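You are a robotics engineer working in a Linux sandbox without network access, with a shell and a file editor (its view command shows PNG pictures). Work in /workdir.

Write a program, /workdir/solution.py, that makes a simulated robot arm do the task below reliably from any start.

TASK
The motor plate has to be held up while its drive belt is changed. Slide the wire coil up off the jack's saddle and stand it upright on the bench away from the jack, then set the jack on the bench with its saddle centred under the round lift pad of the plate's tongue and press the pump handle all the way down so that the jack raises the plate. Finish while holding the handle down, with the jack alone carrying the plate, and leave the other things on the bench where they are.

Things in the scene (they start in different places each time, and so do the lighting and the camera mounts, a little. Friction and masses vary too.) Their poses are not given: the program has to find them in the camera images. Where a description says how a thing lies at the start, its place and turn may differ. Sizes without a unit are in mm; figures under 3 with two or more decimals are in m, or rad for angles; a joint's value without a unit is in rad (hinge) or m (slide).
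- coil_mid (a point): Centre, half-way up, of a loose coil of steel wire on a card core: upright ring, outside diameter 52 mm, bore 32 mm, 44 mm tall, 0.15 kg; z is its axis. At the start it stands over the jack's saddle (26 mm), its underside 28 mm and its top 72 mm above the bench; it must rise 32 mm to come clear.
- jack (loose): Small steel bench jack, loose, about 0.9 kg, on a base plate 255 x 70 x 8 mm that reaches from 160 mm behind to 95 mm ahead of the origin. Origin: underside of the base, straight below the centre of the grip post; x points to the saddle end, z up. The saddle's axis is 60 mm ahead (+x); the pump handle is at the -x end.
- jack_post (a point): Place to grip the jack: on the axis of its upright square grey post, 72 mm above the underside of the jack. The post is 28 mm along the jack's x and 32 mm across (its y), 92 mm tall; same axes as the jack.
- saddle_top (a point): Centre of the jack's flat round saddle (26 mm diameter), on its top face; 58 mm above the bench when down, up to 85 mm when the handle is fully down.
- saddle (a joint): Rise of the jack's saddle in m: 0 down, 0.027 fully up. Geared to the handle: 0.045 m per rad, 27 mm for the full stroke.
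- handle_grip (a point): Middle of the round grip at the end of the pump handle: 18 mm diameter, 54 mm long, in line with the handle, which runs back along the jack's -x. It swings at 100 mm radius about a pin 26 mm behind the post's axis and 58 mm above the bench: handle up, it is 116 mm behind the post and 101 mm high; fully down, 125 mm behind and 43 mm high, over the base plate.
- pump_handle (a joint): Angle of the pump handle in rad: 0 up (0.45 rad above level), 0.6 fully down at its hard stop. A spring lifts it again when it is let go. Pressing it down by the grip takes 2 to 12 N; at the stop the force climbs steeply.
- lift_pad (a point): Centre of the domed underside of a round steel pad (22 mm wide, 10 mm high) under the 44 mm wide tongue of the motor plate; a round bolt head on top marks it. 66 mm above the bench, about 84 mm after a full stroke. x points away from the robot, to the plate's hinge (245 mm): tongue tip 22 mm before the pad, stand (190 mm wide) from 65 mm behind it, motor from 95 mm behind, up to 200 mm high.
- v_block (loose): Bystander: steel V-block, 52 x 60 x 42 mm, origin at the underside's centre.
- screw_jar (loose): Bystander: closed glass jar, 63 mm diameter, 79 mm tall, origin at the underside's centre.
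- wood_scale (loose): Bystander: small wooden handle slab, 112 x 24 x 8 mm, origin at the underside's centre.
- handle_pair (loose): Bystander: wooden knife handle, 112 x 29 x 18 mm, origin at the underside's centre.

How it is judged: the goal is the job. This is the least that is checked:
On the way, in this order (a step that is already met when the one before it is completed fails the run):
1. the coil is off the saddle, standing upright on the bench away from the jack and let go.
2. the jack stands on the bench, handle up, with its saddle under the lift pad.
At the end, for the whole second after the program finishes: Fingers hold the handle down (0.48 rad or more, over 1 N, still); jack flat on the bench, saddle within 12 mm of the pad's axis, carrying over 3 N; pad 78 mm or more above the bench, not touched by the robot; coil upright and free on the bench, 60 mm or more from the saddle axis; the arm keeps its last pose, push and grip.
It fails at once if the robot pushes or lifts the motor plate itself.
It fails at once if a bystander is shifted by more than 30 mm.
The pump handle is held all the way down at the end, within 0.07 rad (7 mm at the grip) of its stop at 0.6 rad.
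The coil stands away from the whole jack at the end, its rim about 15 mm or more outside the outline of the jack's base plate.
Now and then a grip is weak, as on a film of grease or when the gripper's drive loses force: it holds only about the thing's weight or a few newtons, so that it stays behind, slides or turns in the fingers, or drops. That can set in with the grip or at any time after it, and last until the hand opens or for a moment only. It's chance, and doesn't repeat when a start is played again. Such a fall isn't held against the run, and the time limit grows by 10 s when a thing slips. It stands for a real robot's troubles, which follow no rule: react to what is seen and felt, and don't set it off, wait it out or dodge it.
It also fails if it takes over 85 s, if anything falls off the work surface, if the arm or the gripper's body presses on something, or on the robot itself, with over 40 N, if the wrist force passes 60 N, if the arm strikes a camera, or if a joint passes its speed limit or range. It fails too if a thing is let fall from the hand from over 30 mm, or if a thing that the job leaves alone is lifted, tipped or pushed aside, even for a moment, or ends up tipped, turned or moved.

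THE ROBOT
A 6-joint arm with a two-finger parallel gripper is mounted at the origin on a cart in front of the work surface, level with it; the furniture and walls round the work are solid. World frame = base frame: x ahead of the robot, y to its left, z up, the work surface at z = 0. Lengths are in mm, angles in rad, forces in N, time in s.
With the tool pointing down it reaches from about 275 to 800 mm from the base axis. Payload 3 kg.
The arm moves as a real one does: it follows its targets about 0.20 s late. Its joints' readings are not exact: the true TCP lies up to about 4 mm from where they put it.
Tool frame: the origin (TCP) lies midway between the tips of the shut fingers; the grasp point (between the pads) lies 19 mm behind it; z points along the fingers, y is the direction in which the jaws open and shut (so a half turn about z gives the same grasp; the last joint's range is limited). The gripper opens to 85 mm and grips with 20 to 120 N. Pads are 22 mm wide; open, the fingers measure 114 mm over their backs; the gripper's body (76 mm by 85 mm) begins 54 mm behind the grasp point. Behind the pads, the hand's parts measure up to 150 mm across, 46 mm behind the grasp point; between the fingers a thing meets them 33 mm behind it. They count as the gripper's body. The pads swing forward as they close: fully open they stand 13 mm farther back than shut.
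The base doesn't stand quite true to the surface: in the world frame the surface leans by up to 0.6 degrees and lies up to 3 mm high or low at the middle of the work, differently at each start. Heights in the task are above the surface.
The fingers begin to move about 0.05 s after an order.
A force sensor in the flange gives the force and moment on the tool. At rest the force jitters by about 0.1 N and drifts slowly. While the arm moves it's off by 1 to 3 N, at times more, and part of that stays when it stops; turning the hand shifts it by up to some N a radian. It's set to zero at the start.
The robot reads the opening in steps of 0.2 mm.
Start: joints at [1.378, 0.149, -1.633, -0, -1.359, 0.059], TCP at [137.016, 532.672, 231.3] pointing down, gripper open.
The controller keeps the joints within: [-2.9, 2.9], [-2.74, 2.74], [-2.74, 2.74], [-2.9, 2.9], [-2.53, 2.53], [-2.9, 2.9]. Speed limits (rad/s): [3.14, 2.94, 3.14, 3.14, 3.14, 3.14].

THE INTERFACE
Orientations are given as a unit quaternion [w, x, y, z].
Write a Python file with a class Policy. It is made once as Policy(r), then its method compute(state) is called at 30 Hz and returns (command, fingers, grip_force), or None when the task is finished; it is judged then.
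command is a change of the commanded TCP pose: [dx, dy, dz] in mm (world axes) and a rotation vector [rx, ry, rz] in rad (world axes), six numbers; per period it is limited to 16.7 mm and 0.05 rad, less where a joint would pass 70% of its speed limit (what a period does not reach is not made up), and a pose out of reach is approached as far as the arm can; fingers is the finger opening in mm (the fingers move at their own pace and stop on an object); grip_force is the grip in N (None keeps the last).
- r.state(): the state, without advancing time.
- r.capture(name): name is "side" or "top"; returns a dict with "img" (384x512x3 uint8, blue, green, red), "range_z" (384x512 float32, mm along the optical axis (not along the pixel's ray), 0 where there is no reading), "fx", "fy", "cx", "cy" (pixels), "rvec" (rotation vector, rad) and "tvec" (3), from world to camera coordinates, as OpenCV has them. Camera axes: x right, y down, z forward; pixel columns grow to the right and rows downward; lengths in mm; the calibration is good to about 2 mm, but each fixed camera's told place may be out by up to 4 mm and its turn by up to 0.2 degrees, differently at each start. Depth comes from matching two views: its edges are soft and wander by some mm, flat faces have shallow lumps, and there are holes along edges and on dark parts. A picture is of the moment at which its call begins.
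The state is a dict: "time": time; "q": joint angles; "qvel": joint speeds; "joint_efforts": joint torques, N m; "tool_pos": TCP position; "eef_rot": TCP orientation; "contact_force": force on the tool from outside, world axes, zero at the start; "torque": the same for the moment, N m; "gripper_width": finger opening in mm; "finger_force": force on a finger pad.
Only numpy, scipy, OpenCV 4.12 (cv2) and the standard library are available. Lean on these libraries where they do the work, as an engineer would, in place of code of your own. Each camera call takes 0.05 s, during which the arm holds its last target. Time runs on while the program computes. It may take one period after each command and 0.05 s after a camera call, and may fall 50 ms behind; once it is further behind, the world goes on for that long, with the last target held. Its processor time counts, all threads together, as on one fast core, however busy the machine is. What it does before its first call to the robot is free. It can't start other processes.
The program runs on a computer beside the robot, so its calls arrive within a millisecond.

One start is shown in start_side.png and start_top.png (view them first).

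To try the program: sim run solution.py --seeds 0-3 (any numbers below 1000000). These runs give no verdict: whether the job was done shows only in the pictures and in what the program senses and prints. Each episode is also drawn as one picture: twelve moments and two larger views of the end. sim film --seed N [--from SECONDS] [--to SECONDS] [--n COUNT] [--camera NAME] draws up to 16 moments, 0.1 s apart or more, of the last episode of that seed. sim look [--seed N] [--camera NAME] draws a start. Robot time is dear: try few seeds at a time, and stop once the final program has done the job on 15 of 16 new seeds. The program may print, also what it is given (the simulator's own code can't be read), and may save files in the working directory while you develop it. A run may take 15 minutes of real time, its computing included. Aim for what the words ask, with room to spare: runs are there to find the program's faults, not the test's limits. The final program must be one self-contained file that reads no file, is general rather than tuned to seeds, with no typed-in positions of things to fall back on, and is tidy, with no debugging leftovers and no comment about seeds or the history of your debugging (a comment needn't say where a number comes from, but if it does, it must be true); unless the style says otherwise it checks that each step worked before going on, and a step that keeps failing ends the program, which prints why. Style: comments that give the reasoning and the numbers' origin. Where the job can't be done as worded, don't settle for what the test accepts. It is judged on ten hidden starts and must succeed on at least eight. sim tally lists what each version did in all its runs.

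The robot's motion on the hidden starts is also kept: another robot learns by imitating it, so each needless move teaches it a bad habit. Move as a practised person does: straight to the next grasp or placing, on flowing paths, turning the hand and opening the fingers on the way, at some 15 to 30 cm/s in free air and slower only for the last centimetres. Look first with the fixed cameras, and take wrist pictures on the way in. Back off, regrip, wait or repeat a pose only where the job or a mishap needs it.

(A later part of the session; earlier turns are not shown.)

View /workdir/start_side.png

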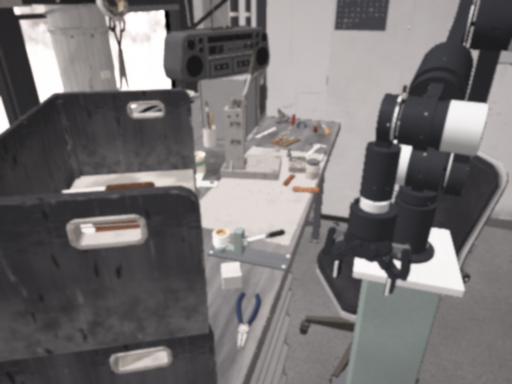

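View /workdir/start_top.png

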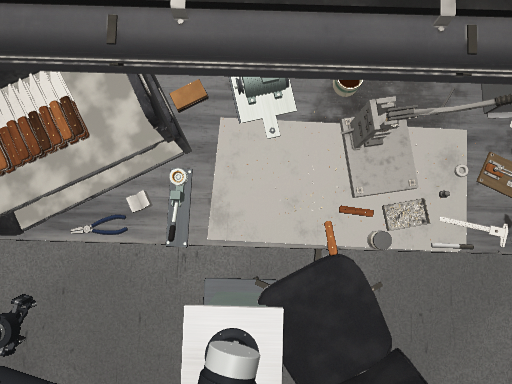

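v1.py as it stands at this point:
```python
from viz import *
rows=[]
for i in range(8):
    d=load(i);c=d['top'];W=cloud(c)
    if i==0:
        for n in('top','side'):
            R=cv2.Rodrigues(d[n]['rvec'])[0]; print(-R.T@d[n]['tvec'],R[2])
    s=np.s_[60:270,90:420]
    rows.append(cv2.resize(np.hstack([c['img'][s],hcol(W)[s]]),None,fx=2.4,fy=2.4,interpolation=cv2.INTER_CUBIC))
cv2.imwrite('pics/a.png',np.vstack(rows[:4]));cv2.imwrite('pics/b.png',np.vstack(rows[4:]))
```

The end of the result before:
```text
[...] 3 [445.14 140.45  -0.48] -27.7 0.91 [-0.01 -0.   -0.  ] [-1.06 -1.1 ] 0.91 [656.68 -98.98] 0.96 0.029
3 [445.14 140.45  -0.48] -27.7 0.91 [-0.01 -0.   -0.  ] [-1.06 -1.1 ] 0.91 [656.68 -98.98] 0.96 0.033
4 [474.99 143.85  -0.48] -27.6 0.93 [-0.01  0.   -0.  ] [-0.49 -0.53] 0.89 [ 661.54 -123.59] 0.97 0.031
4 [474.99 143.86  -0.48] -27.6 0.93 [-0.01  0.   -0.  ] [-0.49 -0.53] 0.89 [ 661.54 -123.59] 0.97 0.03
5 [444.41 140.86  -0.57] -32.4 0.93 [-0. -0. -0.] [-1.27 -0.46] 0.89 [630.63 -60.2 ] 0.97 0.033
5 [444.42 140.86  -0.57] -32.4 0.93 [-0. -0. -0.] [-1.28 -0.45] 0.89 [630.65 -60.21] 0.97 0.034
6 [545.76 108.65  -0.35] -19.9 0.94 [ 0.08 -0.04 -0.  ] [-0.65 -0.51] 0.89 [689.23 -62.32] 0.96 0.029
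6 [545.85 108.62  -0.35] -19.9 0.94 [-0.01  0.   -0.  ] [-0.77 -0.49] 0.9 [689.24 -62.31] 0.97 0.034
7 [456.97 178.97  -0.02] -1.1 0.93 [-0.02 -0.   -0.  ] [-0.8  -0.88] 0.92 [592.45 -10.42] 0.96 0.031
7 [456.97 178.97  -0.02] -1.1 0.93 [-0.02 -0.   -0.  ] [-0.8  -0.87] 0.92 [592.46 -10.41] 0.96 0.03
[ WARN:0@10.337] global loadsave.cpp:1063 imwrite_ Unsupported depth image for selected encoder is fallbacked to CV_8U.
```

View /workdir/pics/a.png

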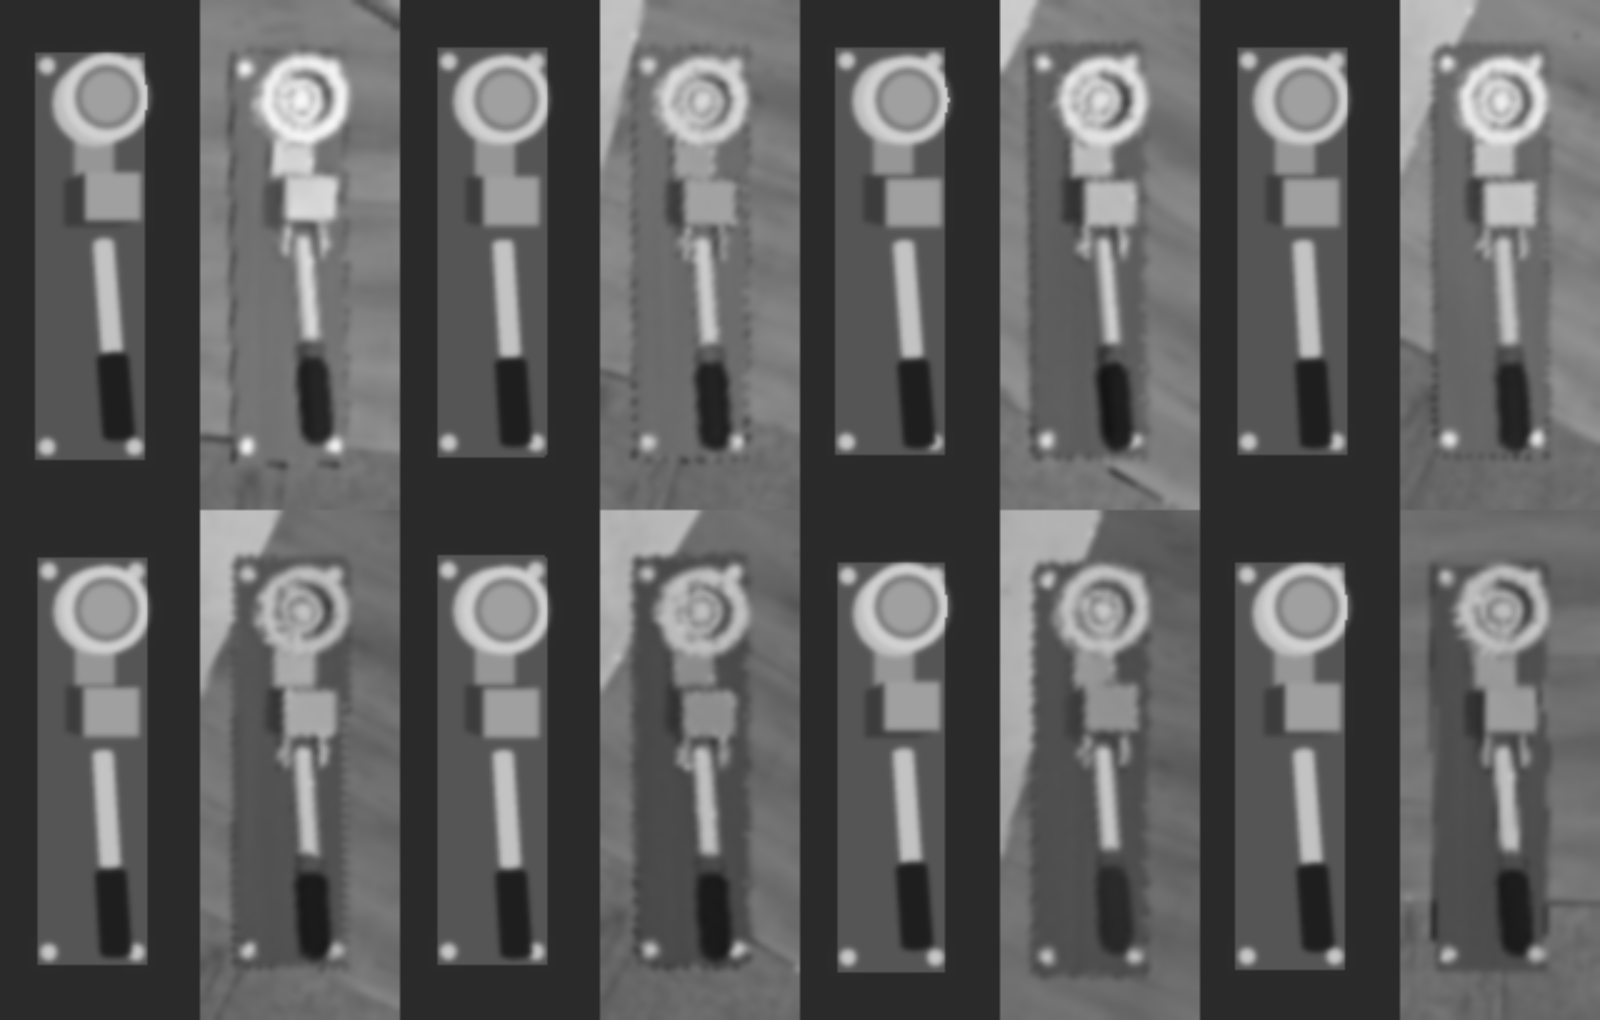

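```bash
cd /workdir; mkdir -p logs; cat > harness.txt <<'E'

# ---- dev harness
import pickle as _pk, hashlib as _h
_P = Policy
class _R:
    def __init__(s, r): s.r=r; s.shots=[]
    def state(s): return s.r.state()
    def capture(s, n):
        st=s.r.state(); c=s.r.capture(n); s.shots.append((n,st,c)); return c
class Policy(_P):
    def __init__(s, r):
        s._r=_R(r); s._log=[]; super().__init__(s._r)
    def compute(s, st):
        try:
            out=super().compute(st)
        except Exception:
            import traceback; print(traceback.format_exc()); out=None
        s._log.append((st,out,np.array(s.pose)))
        if out is None:
            s._r.capture('top'); s._r.capture('side')
            h=_h.md5(s._r.shots[0][2]['tvec'].tobytes()).hexdigest()[:6]
            _pk.dump((s._log,s._r.shots),open(f'/workdir/logs/{h}.pkl','wb')); print('log',h)
        return out
E
cat > proto.txt <<'E'
DT=1/30
def attitude(pose):
    return Rotation.from_euler("ZYX", [pose[3], -pose[4], np.pi])
def tcp(pose):
    return pose[:3] + attitude(pose).apply([0, 0, 19.0])
def glide(start, legs, accel=700.0):
    scale = np.array([1, 1, 1, 200, 300])
    pts = [start * scale] + [np.asarray(p, float) * scale for p, _, _ in legs]
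    path, cap = [pts[0]], [0.0]
    for i, (_, speed, blend) in enumerate(legs, 1):
        a, b = pts[i - 1], pts[i]
        last = i == len(legs)
        if last:
            enter = b
        else:
            c = pts[i + 1]
            enter = b + (path[-1] - b) * min(1, blend / max(np.linalg.norm(path[-1] - b), 1e-6))
            leave = b + (c - b) * min(0.6, blend / max(np.linalg.norm(c - b), 1e-6))
        n = int(np.linalg.norm(enter - path[-1])) + 3
        path += list(np.linspace(path[-1], enter, n)[1:]); cap += [speed] * (n - 1)
        if not last:
            u = np.linspace(0, 1, 25)[1:, None]
            path += list((1 - u) ** 2 * enter + 2 * u * (1 - u) * b + u ** 2 * leave)
            cap += list(np.linspace(speed, legs[i][1], 24))
    path, cap = np.array(path), np.array(cap)
    keep = np.r_[True, np.linalg.norm(np.diff(path, axis=0), axis=1) > 1e-6]
    path, cap = path[keep], cap[keep]
    step = np.diff(path, axis=0); ds = np.linalg.norm(step, axis=1)
    bend = np.linalg.norm(np.diff(step / ds[:, None], axis=0), axis=1) / (0.5 * (ds[1:] + ds[:-1]))
    cap[1:-1] = np.minimum(cap[1:-1], np.sqrt(accel / (bend + 1e-9))); cap[-1] = 0
    s = np.r_[0, np.cumsum(ds)]
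    v2 = np.minimum(np.minimum.accumulate(cap ** 2 - 2 * accel * s) + 2 * accel * s,
                    np.minimum.accumulate((cap ** 2 + 2 * accel * s)[::-1])[::-1] - 2 * accel * s)
    v = np.sqrt(np.maximum(v2, 0))
    t = np.r_[0, np.cumsum(2 * ds / (v[1:] + v[:-1]))]
    ticks = np.arange(1, np.ceil(t[-1] / DT) + 1) * DT
    return np.stack([np.interp(ticks, t, col) for col in (path / scale).T], 1)
def up(p,dz): return p+np.array([0,0,dz,0,0])
class Policy:
    def __init__(self, r):
        self.r=r; s=self.s=r.state()
        R=Rotation.from_quat(s['eef_rot'],scalar_first=True)
        x=R.apply([1,0,0])
        self.pose=np.r_[s['tool_pos']-R.apply([0,0,19.]),np.arctan2(x[1],x[0]),0]
        self.width,self.force=80,25
        self.job=self.run()
    def compute(self,st):
        self.s=st; old=self.pose
        new=next(self.job,None)
        if new is None: return None
        self.pose=new
        return np.r_[tcp(new)-tcp(old),(attitude(new)*attitude(old).inv()).as_rotvec()],self.width,self.force
    def go(self,*legs):
        yield from glide(self.pose,legs)
    def wait(self,t):
        for _ in range(round(t/DT)): yield self.pose
    def say(self,*a): print(round(self.s['time'],2),*a)
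    def snap(self):
        self.r.capture('side'); return View(self.r.capture('top'))
    def run(self):
        np.set_printoptions(suppress=True,precision=2)
        v=self.snap();v.survey()
        j,e=find_shape(v,75,jack_shape,160); p,e=find_shape(v,84,tongue_shape,115)
        j,s=fit(v,BASE+[(a+[60,0,28],g) for a,g in COIL]+UPPER,j,50)
        p[:2],s=find_ring(v,-v.grey,p[:2],87,3,9,12)
        c=place(j,[60,0]);T=.17
        g=np.r_[c,61,j[2]+.3,T]
        self.say('go',j,p)
        yield from self.go((up(g,95),280,70),(up(g,15),150,5),(g,60,0))
        yield from self.wait(.4)
        self.width=0;self.say('close')
        yield from self.wait(.8)
        self.snap()
        spot=np.r_[480,p[1]-130,g[2]-28,0,T]
        yield from self.go((up(g,70),120,25),(up(spot,55),250,40),(up(spot,8),100,3),(up(spot,5),20,0))
        f0=self.s['contact_force'][2];self.say('creep')
        while self.s['contact_force'][2]-f0<4 and self.pose[2]>spot[2]-8: yield up(self.pose,-15*DT)
        self.say('touch',self.pose[2]-spot[2])
        yield from self.wait(.4)
        self.width=75
        yield from self.wait(.4)
        v=self.snap()
        j2,s=fit(v,BASE+BARE+UPPER,j,50);self.say('jack',j2,j2-j,s);j=j2
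        g=np.r_[j[:2],72,j[2],T]
        yield from self.go((up(self.pose,95),200,50),(up(g,85),280,40),(up(g,15),150,5),(g,60,0))
        yield from self.wait(.4)
        self.width=0;self.force=90;self.say('close')
        yield from self.wait(1)
        self.snap()
        e=np.r_[place(p,[-60,0]),72,p[2],T];pre=np.r_[place(p,[-115,0]),72,p[2],T]
        yield from self.go((up(g,12),50,0))
        yield from self.wait(.4)
        yield from self.go((up(pre,12),180,0))
        yield from self.wait(.4)
        self.snap()
        f0=self.s['contact_force'][2];self.say('creep')
        while self.s['contact_force'][2]-f0<7 and self.pose[2]>64: yield up(self.pose,-15*DT)
        z=self.s['tool_pos'][2]+19*np.cos(T);self.say('touch',self.pose[2],z)
        yield from self.wait(.4)
        e[2]=pre[2]=z
        yield from self.go((up(pre,3.5),30,2),(up(e,3.5),80,2),(up(e,-.5),15,0))
        yield from self.wait(.4)
        self.snap()
        self.width=60
        yield from self.wait(.5)
        def press(a):
            el=.45-a
            xy=place(p,[-60-26-108*np.cos(el)+9*np.sin(el)+7.5,0])
            return np.r_[xy,58+108*np.sin(el)+9*np.cos(el)+20.6,p[2],T]
        yield from self.go((up(e,85),150,30),(up(press(0),22),150,0))
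        self.width=0;self.force=40
        yield from self.wait(.7)
        self.snap()
        f0=self.s['contact_force'][2];self.say('press')
        yield from self.go((press(0),60,3),*[(press(a),60,3) for a in(.1,.2,.3,.4,.5)])
        a=.5
        while self.s['contact_force'][2]-f0<18 and a<.72:
            a+=.1*DT; yield press(a)
        self.say('stop',a)
        yield from self.wait(1)
E
cat per.py proto.txt harness.txt > dev.py; sim run dev.py --seeds 0
```

```text
seed 0: ran (27.22 s, 0.09 s of it while the program computed)
  peaks (forces smoothed over 0.04 s; joint_speed as a share of its limit): {'wrist_N': 42.61, 'joint_speed': 0.25}
  printed:
    0.0 go [493.03 184.5   -0.09] [703.08 -74.39  -0.1 ]
    3.66 close
    7.39 creep
    8.03 touch -4.5
    8.82 jack [491.88 183.39  -0.1 ] [-1.15 -1.1  -0.01] 0.9156010199769271
    12.09 close
    16.06 creep
    17.26 touch 67.5 71.44011507956311
    22.09 press
    24.82 stop 0.6266666666666654
    log c492f2
seed 0 drawn, picture: /workdir/pics/film_9_0.png
1 run
```

View /workdir/pics/film_9_0.png

```bash
cd /workdir; cat > pl.py <<'E'
import sys,pickle,numpy as np,cv2
def plot(series,t,W=1800,H=170):
    ims=[]
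    for name,Y in series:
        Y=np.array(Y).reshape(len(t),-1);lo,hi=Y.min(),Y.max()+1e-6
        im=np.full((H,W,3),255,'u1');X=((t-t[0])/(t[-1]-t[0])*(W-60)+55)
        for s in range(int(t[0])+1,int(t[-1])+1):
            x=int((s-t[0])/(t[-1]-t[0])*(W-60)+55);cv2.line(im,(x,0),(x,H),(225,)*3);cv2.putText(im,str(s),(x,H-2),0,.35,(0,0,0))
        for v in np.linspace(lo,hi,6):
            y=int(H-10-(v-lo)/(hi-lo)*(H-20));cv2.line(im,(50,y),(W,y),(225,)*3);cv2.putText(im,f'{v:.2f}',(0,y+3),0,.35,(0,0,0))
        for k in range(Y.shape[1]):
            cv2.polylines(im,[np.c_[X,H-10-(Y[:,k]-lo)/(hi-lo)*(H-20)].astype('i4')],False,[(0,0,255),(0,160,0),(255,0,0)][k],1,16)
        cv2.putText(im,name,(70,15),0,.5,(0,0,0));ims.append(im)
    return np.vstack(ims)
if __name__=='__main__':
    L,S=pickle.load(open(f'logs/{sys.argv[1]}.pkl','rb'))
    if len(sys.argv)>2: L=[l for l in L if float(sys.argv[2])<=l[0]['time']<=float(sys.argv[3])]
    g=lambda k:np.array([l[0][k] for l in L]);t=g('time');P=np.array([l[2] for l in L])
    sp=np.r_[0,np.linalg.norm(np.diff(g('tool_pos'),axis=0),axis=1)/np.diff(t)]
    cv2.imwrite('pics/a.png',plot([('z',np.c_[g('tool_pos')[:,2],P[:,2]-19*np.cos(P[:,4])]),('speed',sp),('F',np.clip(g('contact_force'),-15,25)),('Fxy',np.clip(g('contact_force')[:,:2],-8,8)),('T',np.clip(g('torque'),-2,2)),('w,ff',np.c_[g('gripper_width'),g('finger_force')])],t,H=200))
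    ims=[cv2.resize(c['img'][90:260,130:340] if n=='top' else c['img'][130:300,160:370],None,fx=2.2,fy=2.2,interpolation=2) for n,st,c in S]
    while len(ims)%4: ims.append(ims[0]*0)
    cv2.imwrite('pics/b.png',np.vstack([np.hstack(ims[i:i+4]) for i in range(0,len(ims),4)]))
E
python3 pl.py c492f2
```

View /workdir/pics/a.png

View /workdir/pics/b.png

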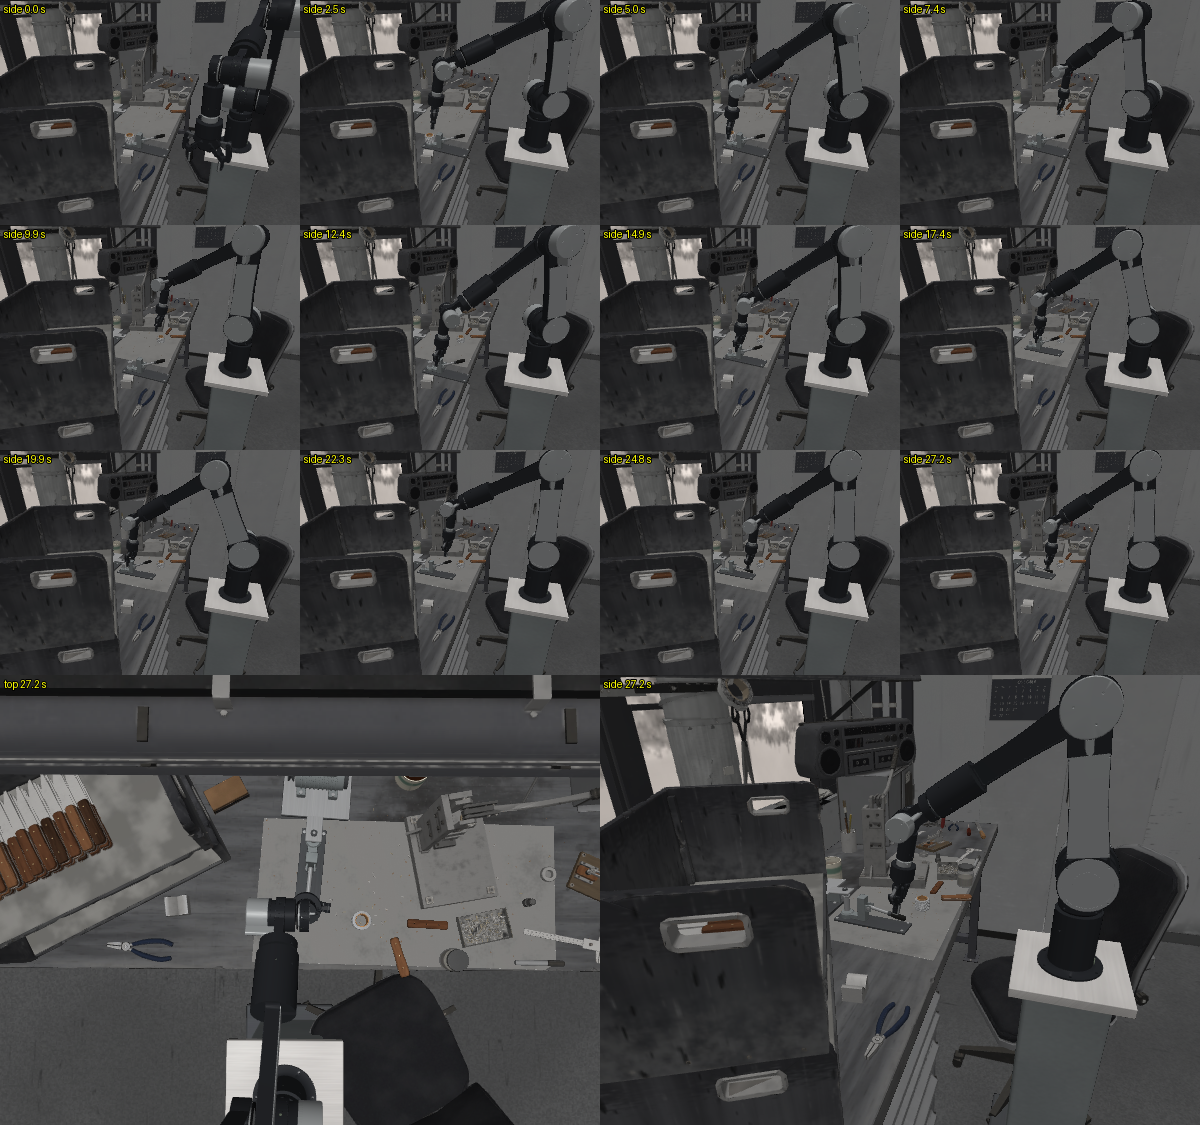

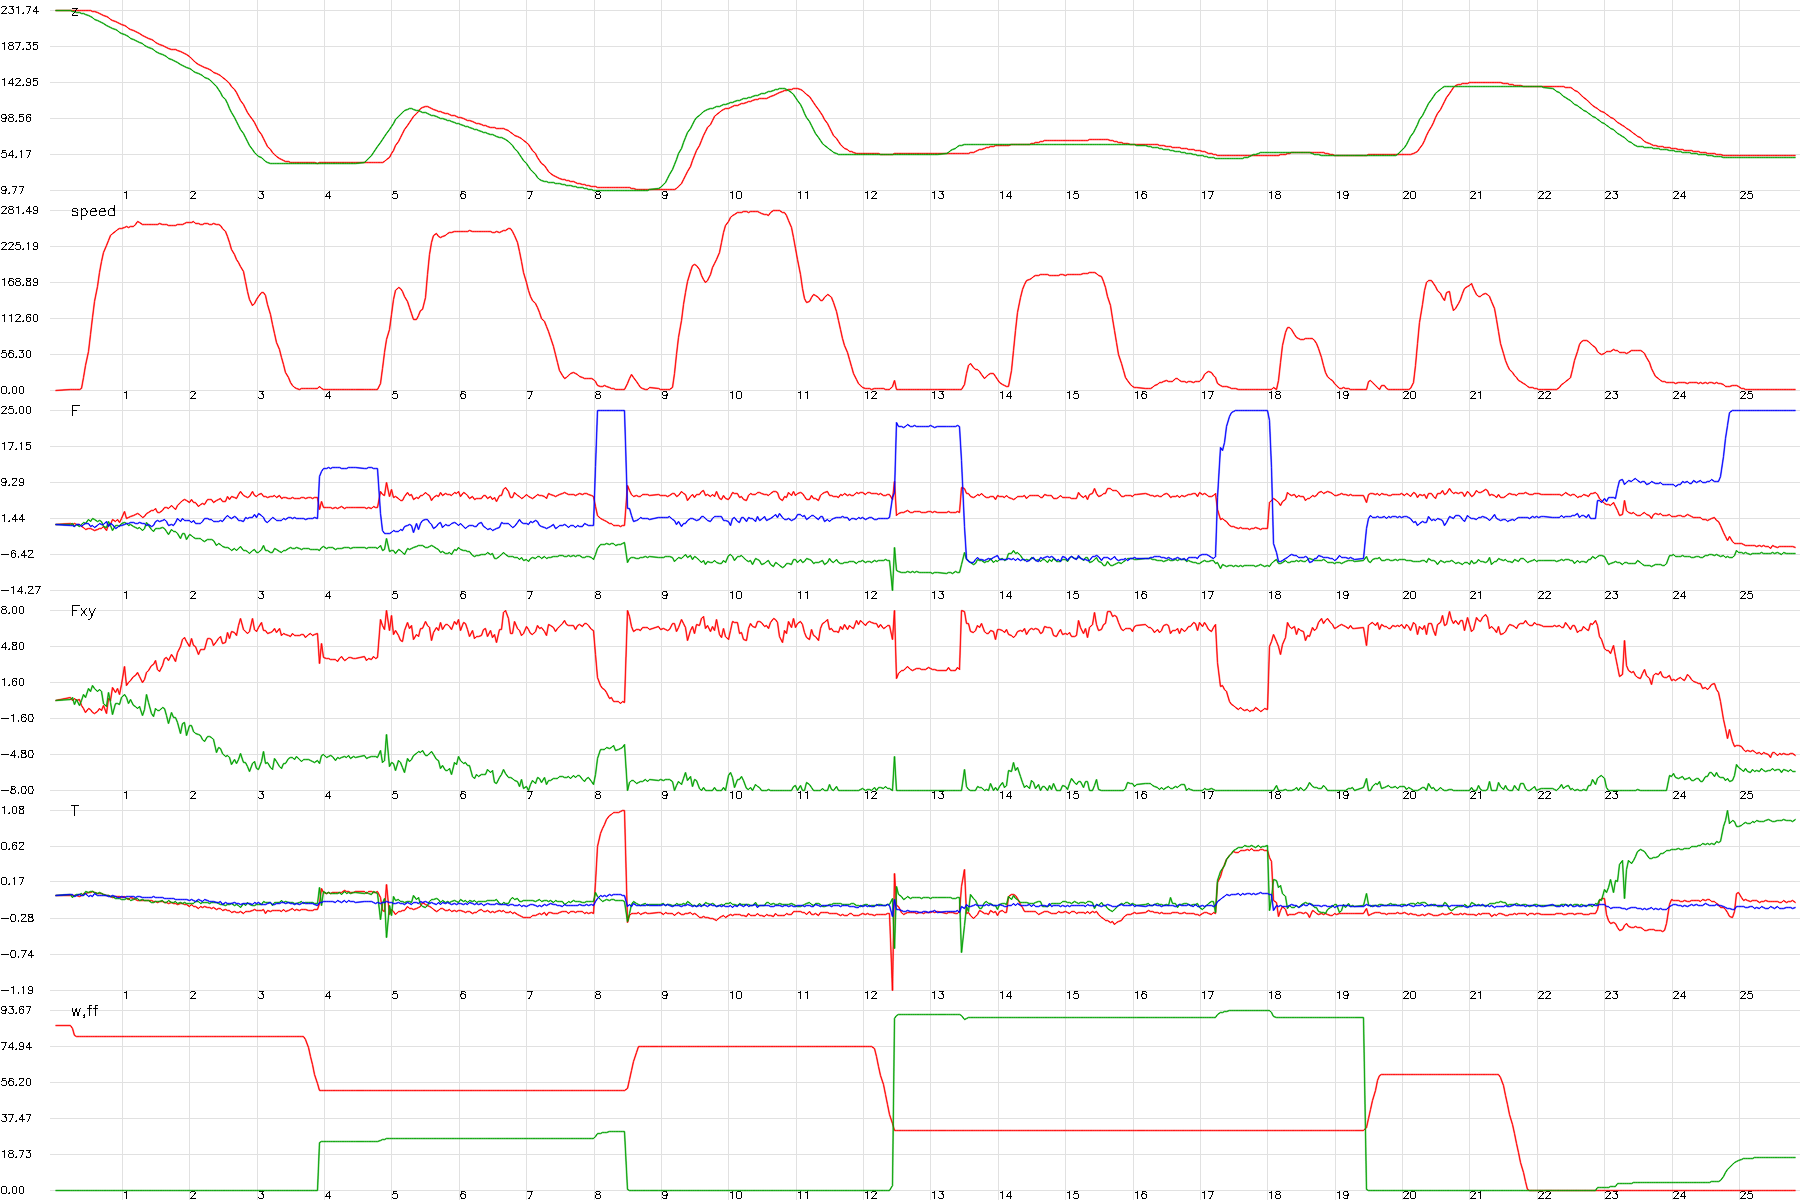

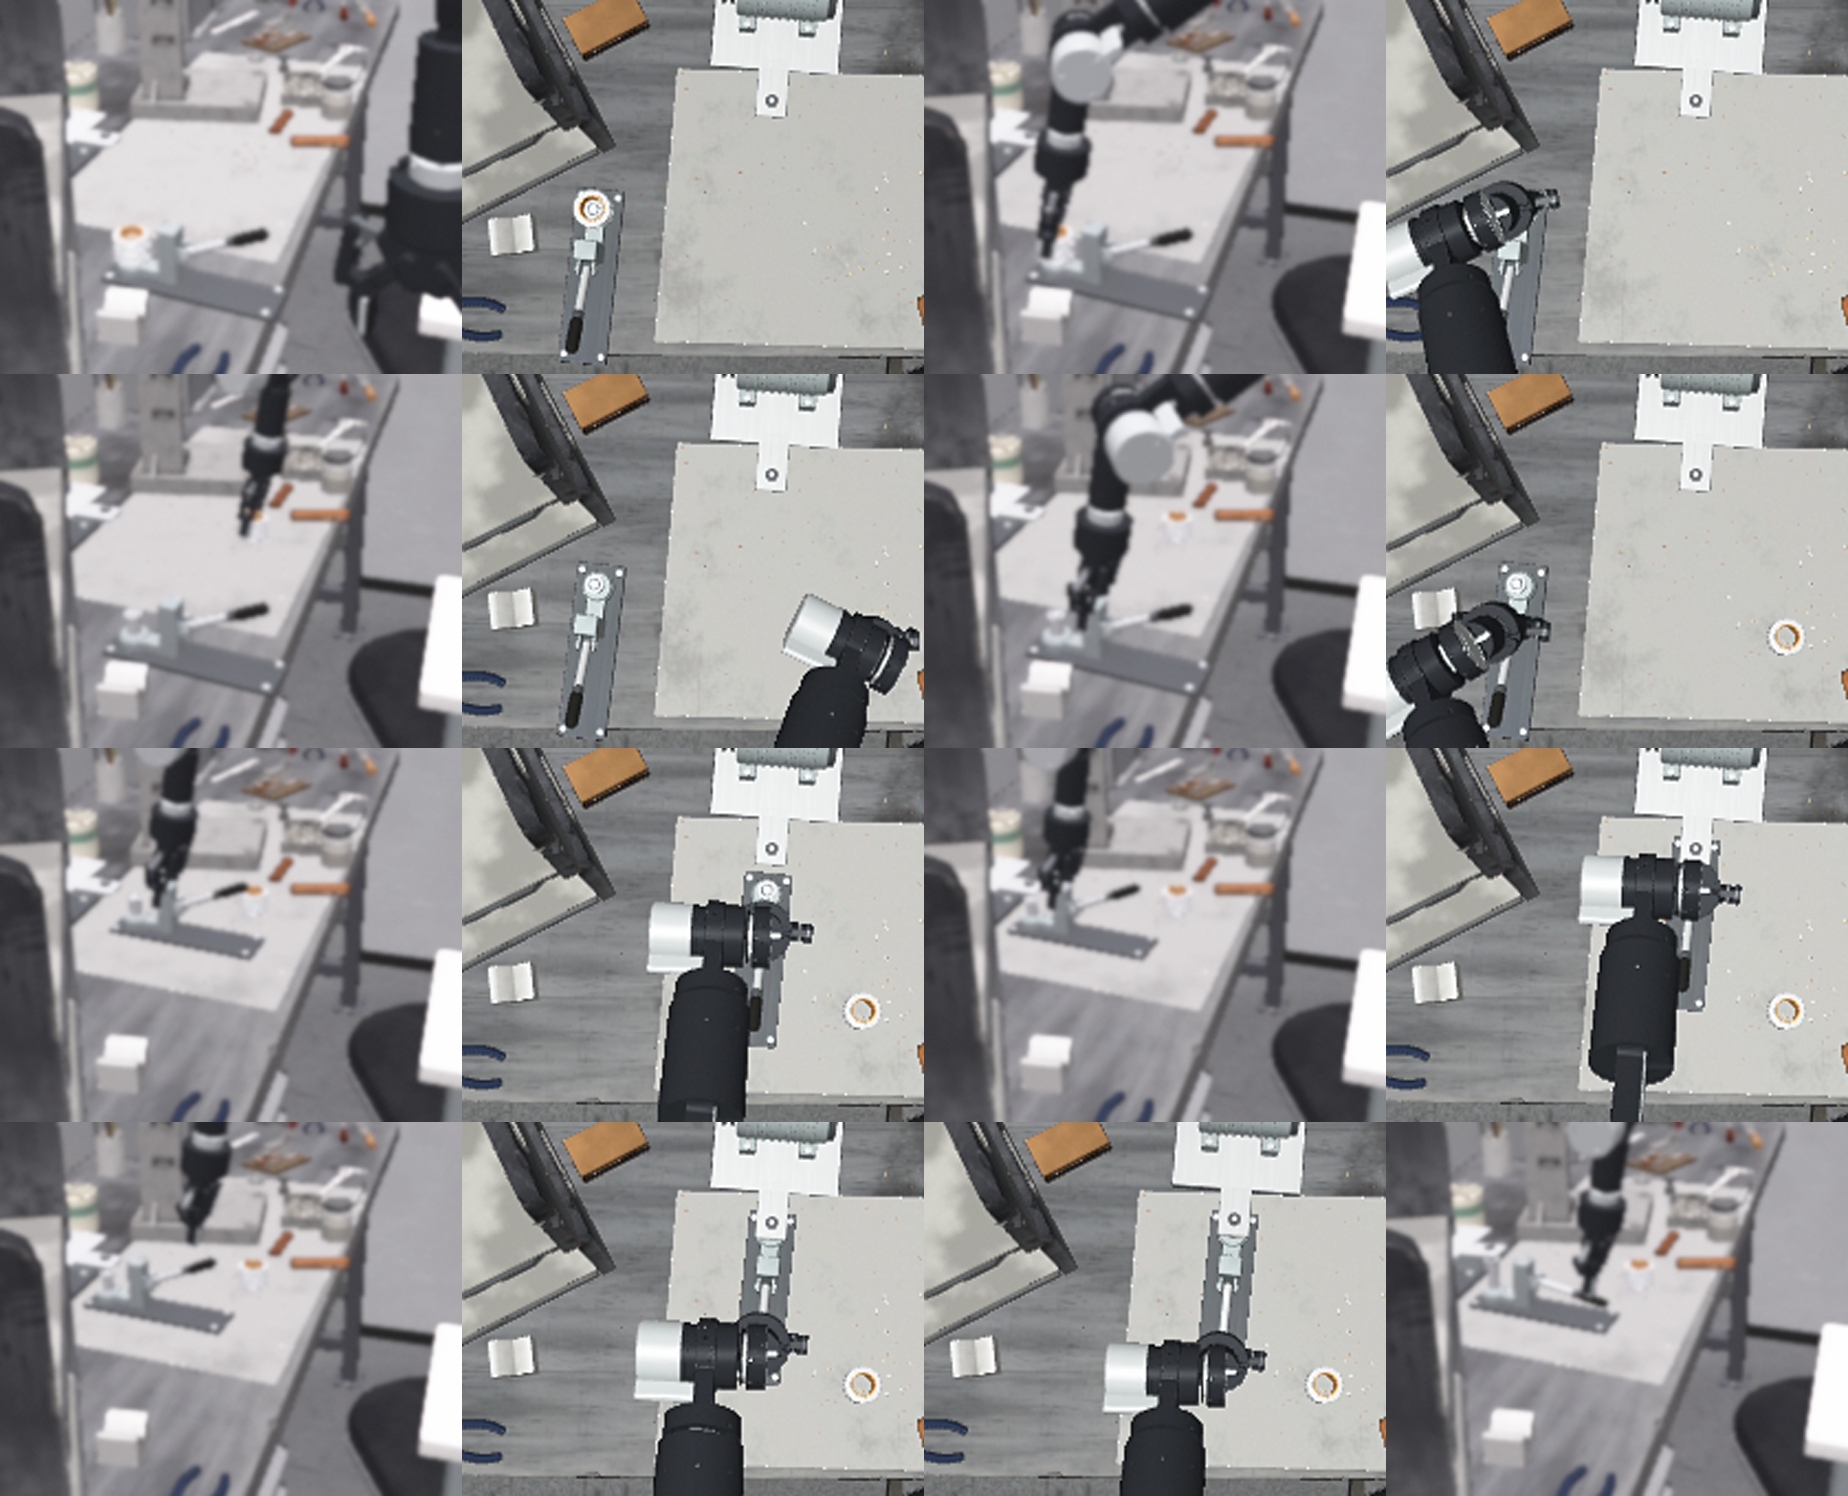

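```bash
cd /workdir; cat > tr.py <<'E'
import sys;from pl import *
from scipy.spatial.transform import Rotation as Ro
np.set_printoptions(suppress=True,precision=2,linewidth=200)
L,S=pickle.load(open(f'logs/{sys.argv[1]}.pkl','rb'))
g=lambda k:np.array([l[0][k] for l in L]);t=g('time');P=np.array([l[2] for l in L])
A=Ro.from_euler('ZYX',np.c_[P[:,3],-P[:,4],0*t+np.pi]);C=P[:,:3]+A.apply([0,0,19.])
X=g('tool_pos')
for lag in(.17,.2,.23,.26):
    Cd=np.stack([np.interp(t-lag,t,C[:,k]) for k in range(3)],1);print(lag,(X-Cd).std(0))
Cd=np.stack([np.interp(t-.22,t,C[:,k]) for k in range(3)],1)
Ad=A[np.clip(np.arange(len(t))-7,0,None)]
er=(Ro.from_quat(g('eef_rot'),scalar_first=True)*Ad.inv()).as_rotvec()
cv2.imwrite('pics/a.png',plot([('z',np.c_[X[:,2],C[:,2]]),('exy',(X-Cd)[:,:2]),('ez',(X-Cd)[:,2]),('erot deg',np.degrees(er)),('qv',g('qvel')[:,:3]),('Fz',g('contact_force')[:,2])],t,H=220))
for a,b in zip(sys.argv[2::2],sys.argv[3::2]):
  for i in np.where((t>float(a))&(t<float(b)))[0]: print(round(t[i],2),C[i],X[i],L[i][0]['contact_force'],round(L[i][0]['gripper_width'],1),round(L[i][0]['finger_force'],1))
E
python3 tr.py c492f2 7.8 8.7 17 17.6 24.5 25.2
```

View /workdir/pics/a.png

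```text
0.17 [4.03 6.41 4.31]
0.2 [2.37 3.53 3.01]
0.23 [1.42 1.48 2.11]
0.26 [2.34 3.23 2.21]
7.82 [ 483.21 -204.39   12.27] [ 484.01 -204.34   16.84] [ 6.5  -7.09 -0.33] 51.5 26.6
7.86 [ 483.21 -204.39   11.77] [ 483.91 -204.32   16.23] [ 6.83 -7.25  0.17] 51.5 26.6
7.89 [ 483.21 -204.39   11.27] [ 483.81 -204.31   15.61] [ 6.82 -7.01  0.1 ] 51.5 26.6
7.92 [ 483.21 -204.39   10.77] [ 483.73 -204.3    15.04] [ 6.64 -6.92 -0.12] 51.5 26.6
7.96 [ 483.21 -204.39   10.27] [ 483.66 -204.28   14.47] [ 6.25 -7.26 -0.18] 51.5 26.6
7.99 [ 483.21 -204.39    9.77] [ 483.61 -204.27   13.91] [ 6.21 -7.52 -0.19] 51.5 26.6
8.02 [ 483.21 -204.39    9.77] [ 483.65 -204.32   13.49] [ 4.01 -6.61 12.58] 51.5 27.8
8.06 [ 483.21 -204.39    9.77] [ 483.82 -204.42   13.34] [ 1.99 -5.23 28.19] 51.5 29.2
8.09 [ 483.21 -204.39    9.77] [ 483.99 -204.5    13.3 ] [ 1.29 -4.43 33.84] 51.5 29.6
8.12 [ 483.21 -204.39    9.77] [ 484.16 -204.59   13.29] [ 1.06 -4.39 35.17] 51.5 29.7
8.16 [ 483.21 -204.39    9.77] [ 484.38 -204.69   13.29] [ 0.94 -4.43 36.84] 51.5 29.9
8.19 [ 483.21 -204.39    9.77] [ 484.54 -204.79   13.26] [ 0.66 -4.19 39.55] 51.5 30.1
8.22 [ 483.21 -204.39    9.77] [ 484.68 -204.84   13.26] [ 0.16 -4.28 41.6 ] 51.5 30.2
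8.26 [ 483.21 -204.39    9.77] [ 484.74 -204.88   13.25] [ 0.26 -4.2  42.55] 51.5 30.3
8.29 [ 483.21 -204.39    9.77] [ 484.8  -204.88   13.25] [-0.1  -4.07 42.77] 51.5 30.4
8.32 [ 483.21 -204.39    9.77] [ 484.83 -204.92   13.25] [-0.15 -4.53 43.12] 51.5 30.4
8.36 [ 483.21 -204.39    9.77] [ 484.87 -204.93   13.25] [-0.18 -4.38 43.32] 51.5 30.4
8.39 [ 483.21 -204.39    9.77] [ 484.88 -204.95   13.24] [-0.35 -4.3  43.63] 51.5 30.4
8.43 [ 483.21 -204.39    9.77] [ 484.89 -204.94   13.23] [-0.17 -4.19 43.62] 51.5 30.4
8.46 [ 483.21 -204.39    9.77] [ 484.9  -204.95   13.24] [-0.19 -4.   43.86] 51.5 30.4
8.49 [ 483.21 -204.39    9.77] [ 484.76 -204.91   12.92] [ 8.63 -8.35  3.56] 52.9 0.4
8.52 [ 483.21 -204.39    9.77] [ 484.55 -204.83   12.38] [ 7.4  -7.36  3.61] 57.4 0.0
8.56 [ 483.21 -204.39    9.77] [ 484.2  -204.73   11.65] [ 6.52 -7.12  2.02] 62.2 0.0
8.59 [ 483.21 -204.39    9.77] [ 483.88 -204.6    11.09] [ 6.08 -7.13  0.74] 67.0 0.0
8.62 [ 483.21 -204.39    9.77] [ 483.67 -204.5    10.7 ] [ 6.28 -7.46  0.8 ] 71.5 0.0
8.66 [ 483.21 -204.39    9.77] [ 483.54 -204.45   10.47] [ 6.23 -7.36  1.16] 74.7 0.0
8.69 [ 483.21 -204.39    9.77] [ 483.47 -204.42   10.34] [ 6.21 -7.21  1.5 ] 74.9 0.0
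17.02 [591.91 -62.71  51.77] [594.41 -62.55  57.68] [ 6.56 -8.07 -6.6 ] 31.1 89.6
17.06 [591.91 -62.71  51.27] [594.15 -62.52  56.94] [ 6.89 -7.9  -6.52] 31.1 89.6
17.09 [591.91 -62.71  50.77] [593.74 -62.51  56.11] [ 6.59 -7.94 -6.44] 31.1 89.6
17.12 [591.91 -62.71  50.27] [593.31 -62.47  55.26] [ 6.22 -7.95 -6.67] 31.1 89.6
17.16 [591.91 -62.71  49.77] [592.93 -62.47  54.45] [ 6.07 -7.84 -7.15] 31.1 89.6
17.19 [591.91 -62.71  49.27] [592.66 -62.44  53.72] [ 6.43 -7.92 -7.41] 31.1 89.6
17.23 [591.91 -62.71  48.77] [592.51 -62.43  53.07] [ 6.7  -8.59 -6.88] 31.1 89.6
17.26 [591.91 -62.71  48.77] [592.56 -62.49  52.71] [ 3.33 -8.34  5.93] 31.1 91.2
17.29 [591.91 -62.71  48.77] [592.78 -62.49  52.67] [ 1.17 -9.5  16.91] 31.1 92.5
17.32 [591.91 -62.71  48.77] [592.98 -62.48  52.67] [ 1.31 -8.7  16.13] 31.1 92.5
17.36 [591.91 -62.71  48.77] [593.16 -62.48  52.64] [ 0.96 -8.84 17.84] 31.1 92.7
17.39 [591.91 -62.71  48.77] [593.35 -62.49  52.65] [ 0.75 -9.07 21.5 ] 31.1 93.1
17.42 [591.91 -62.71  48.77] [593.48 -62.51  52.63] [-0.13 -8.96 23.63] 31.1 93.4
17.46 [591.91 -62.71  48.77] [593.58 -62.5   52.62] [-0.41 -8.93 24.38] 31.1 93.5
17.49 [591.91 -62.71  48.77] [593.63 -62.52  52.62] [-0.45 -9.18 24.66] 31.1 93.5
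17.52 [591.91 -62.71  48.77] [593.68 -62.53  52.63] [-0.7  -8.96 25.07] 31.1 93.6
17.56 [591.91 -62.71  48.77] [593.73 -62.5   52.63] [-0.84 -9.21 25.23] 31.1 93.6
17.59 [591.91 -62.71  48.77] [593.73 -62.51  52.61] [-0.67 -8.84 25.43] 31.1 93.6
24.52 [520.67 -55.22  52.63] [519.87 -54.93  55.34] [ 0.95 -6.78  9.37] 0.0 4.2
24.56 [520.7  -55.22  52.27] [519.87 -54.92  54.98] [ 1.11 -6.46  9.35] 0.0 4.2
24.59 [520.72 -55.23  51.91] [519.87 -54.92  54.6 ] [ 1.33 -6.48  9.86] 0.0 4.2
24.62 [520.75 -55.23  51.55] [519.89 -54.92  54.25] [ 1.49 -6.8   9.46] 0.0 4.2
24.66 [520.78 -55.23  51.19] [519.89 -54.93  53.87] [ 0.95 -6.46  9.47] 0.0 4.2
24.69 [520.81 -55.23  50.83] [519.92 -54.92  53.51] [ 0.65 -6.76  9.44] 0.0 4.2
24.72 [520.84 -55.24  50.47] [519.95 -54.93  53.17] [-0.13 -6.9  10.4 ] -0.0 4.8
24.76 [520.87 -55.24  50.11] [519.98 -54.93  52.87] [-1.71 -6.85 14.85] 0.0 7.2
24.79 [520.9  -55.24  49.75] [520.02 -54.93  52.67] [-2.56 -7.15 18.79] -0.0 9.1
24.82 [520.9  -55.24  49.75] [520.04 -54.94  52.48] [-3.46 -7.   21.66] 0.0 10.8
24.86 [520.9  -55.24  49.75] [520.18 -54.95  52.34] [-2.64 -7.23 24.35] 0.0 11.9
24.89 [520.9  -55.24  49.75] [520.39 -54.96  52.21] [-3.66 -7.2  26.35] 0.0 13.1
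24.92 [520.9  -55.24  49.75] [520.59 -54.99  52.07] [-4.17 -6.72 28.62] 0.0 14.3
24.96 [520.9  -55.24  49.75] [520.79 -55.09  52.  ] [-4.07 -5.7  29.94] -0.0 15.0
24.99 [520.9  -55.24  49.75] [520.9  -55.18  51.92] [-4.08 -6.03 31.14] -0.0 15.6
25.02 [520.9  -55.24  49.75] [520.99 -55.19  51.89] [-4.09 -6.14 32.01] -0.0 16.1
25.06 [520.9  -55.24  49.75] [521.01 -55.2   51.83] [-4.39 -6.35 32.82] -0.0 16.4
25.09 [520.9  -55.24  49.75] [521.03 -55.21  51.81] [-4.54 -6.11 32.81] -0.0 16.5
25.12 [520.9  -55.24  49.75] [521.06 -55.21  51.81] [-4.51 -6.35 33.07] -0.0 16.6
25.16 [520.9  -55.24  49.75] [521.06 -55.22  51.8 ] [-4.54 -6.48 33.13] -0.0 16.6
25.19 [520.9  -55.24  49.75] [521.08 -55.22  51.8 ] [-4.52 -6.22 32.96] -0.0 16.6
```

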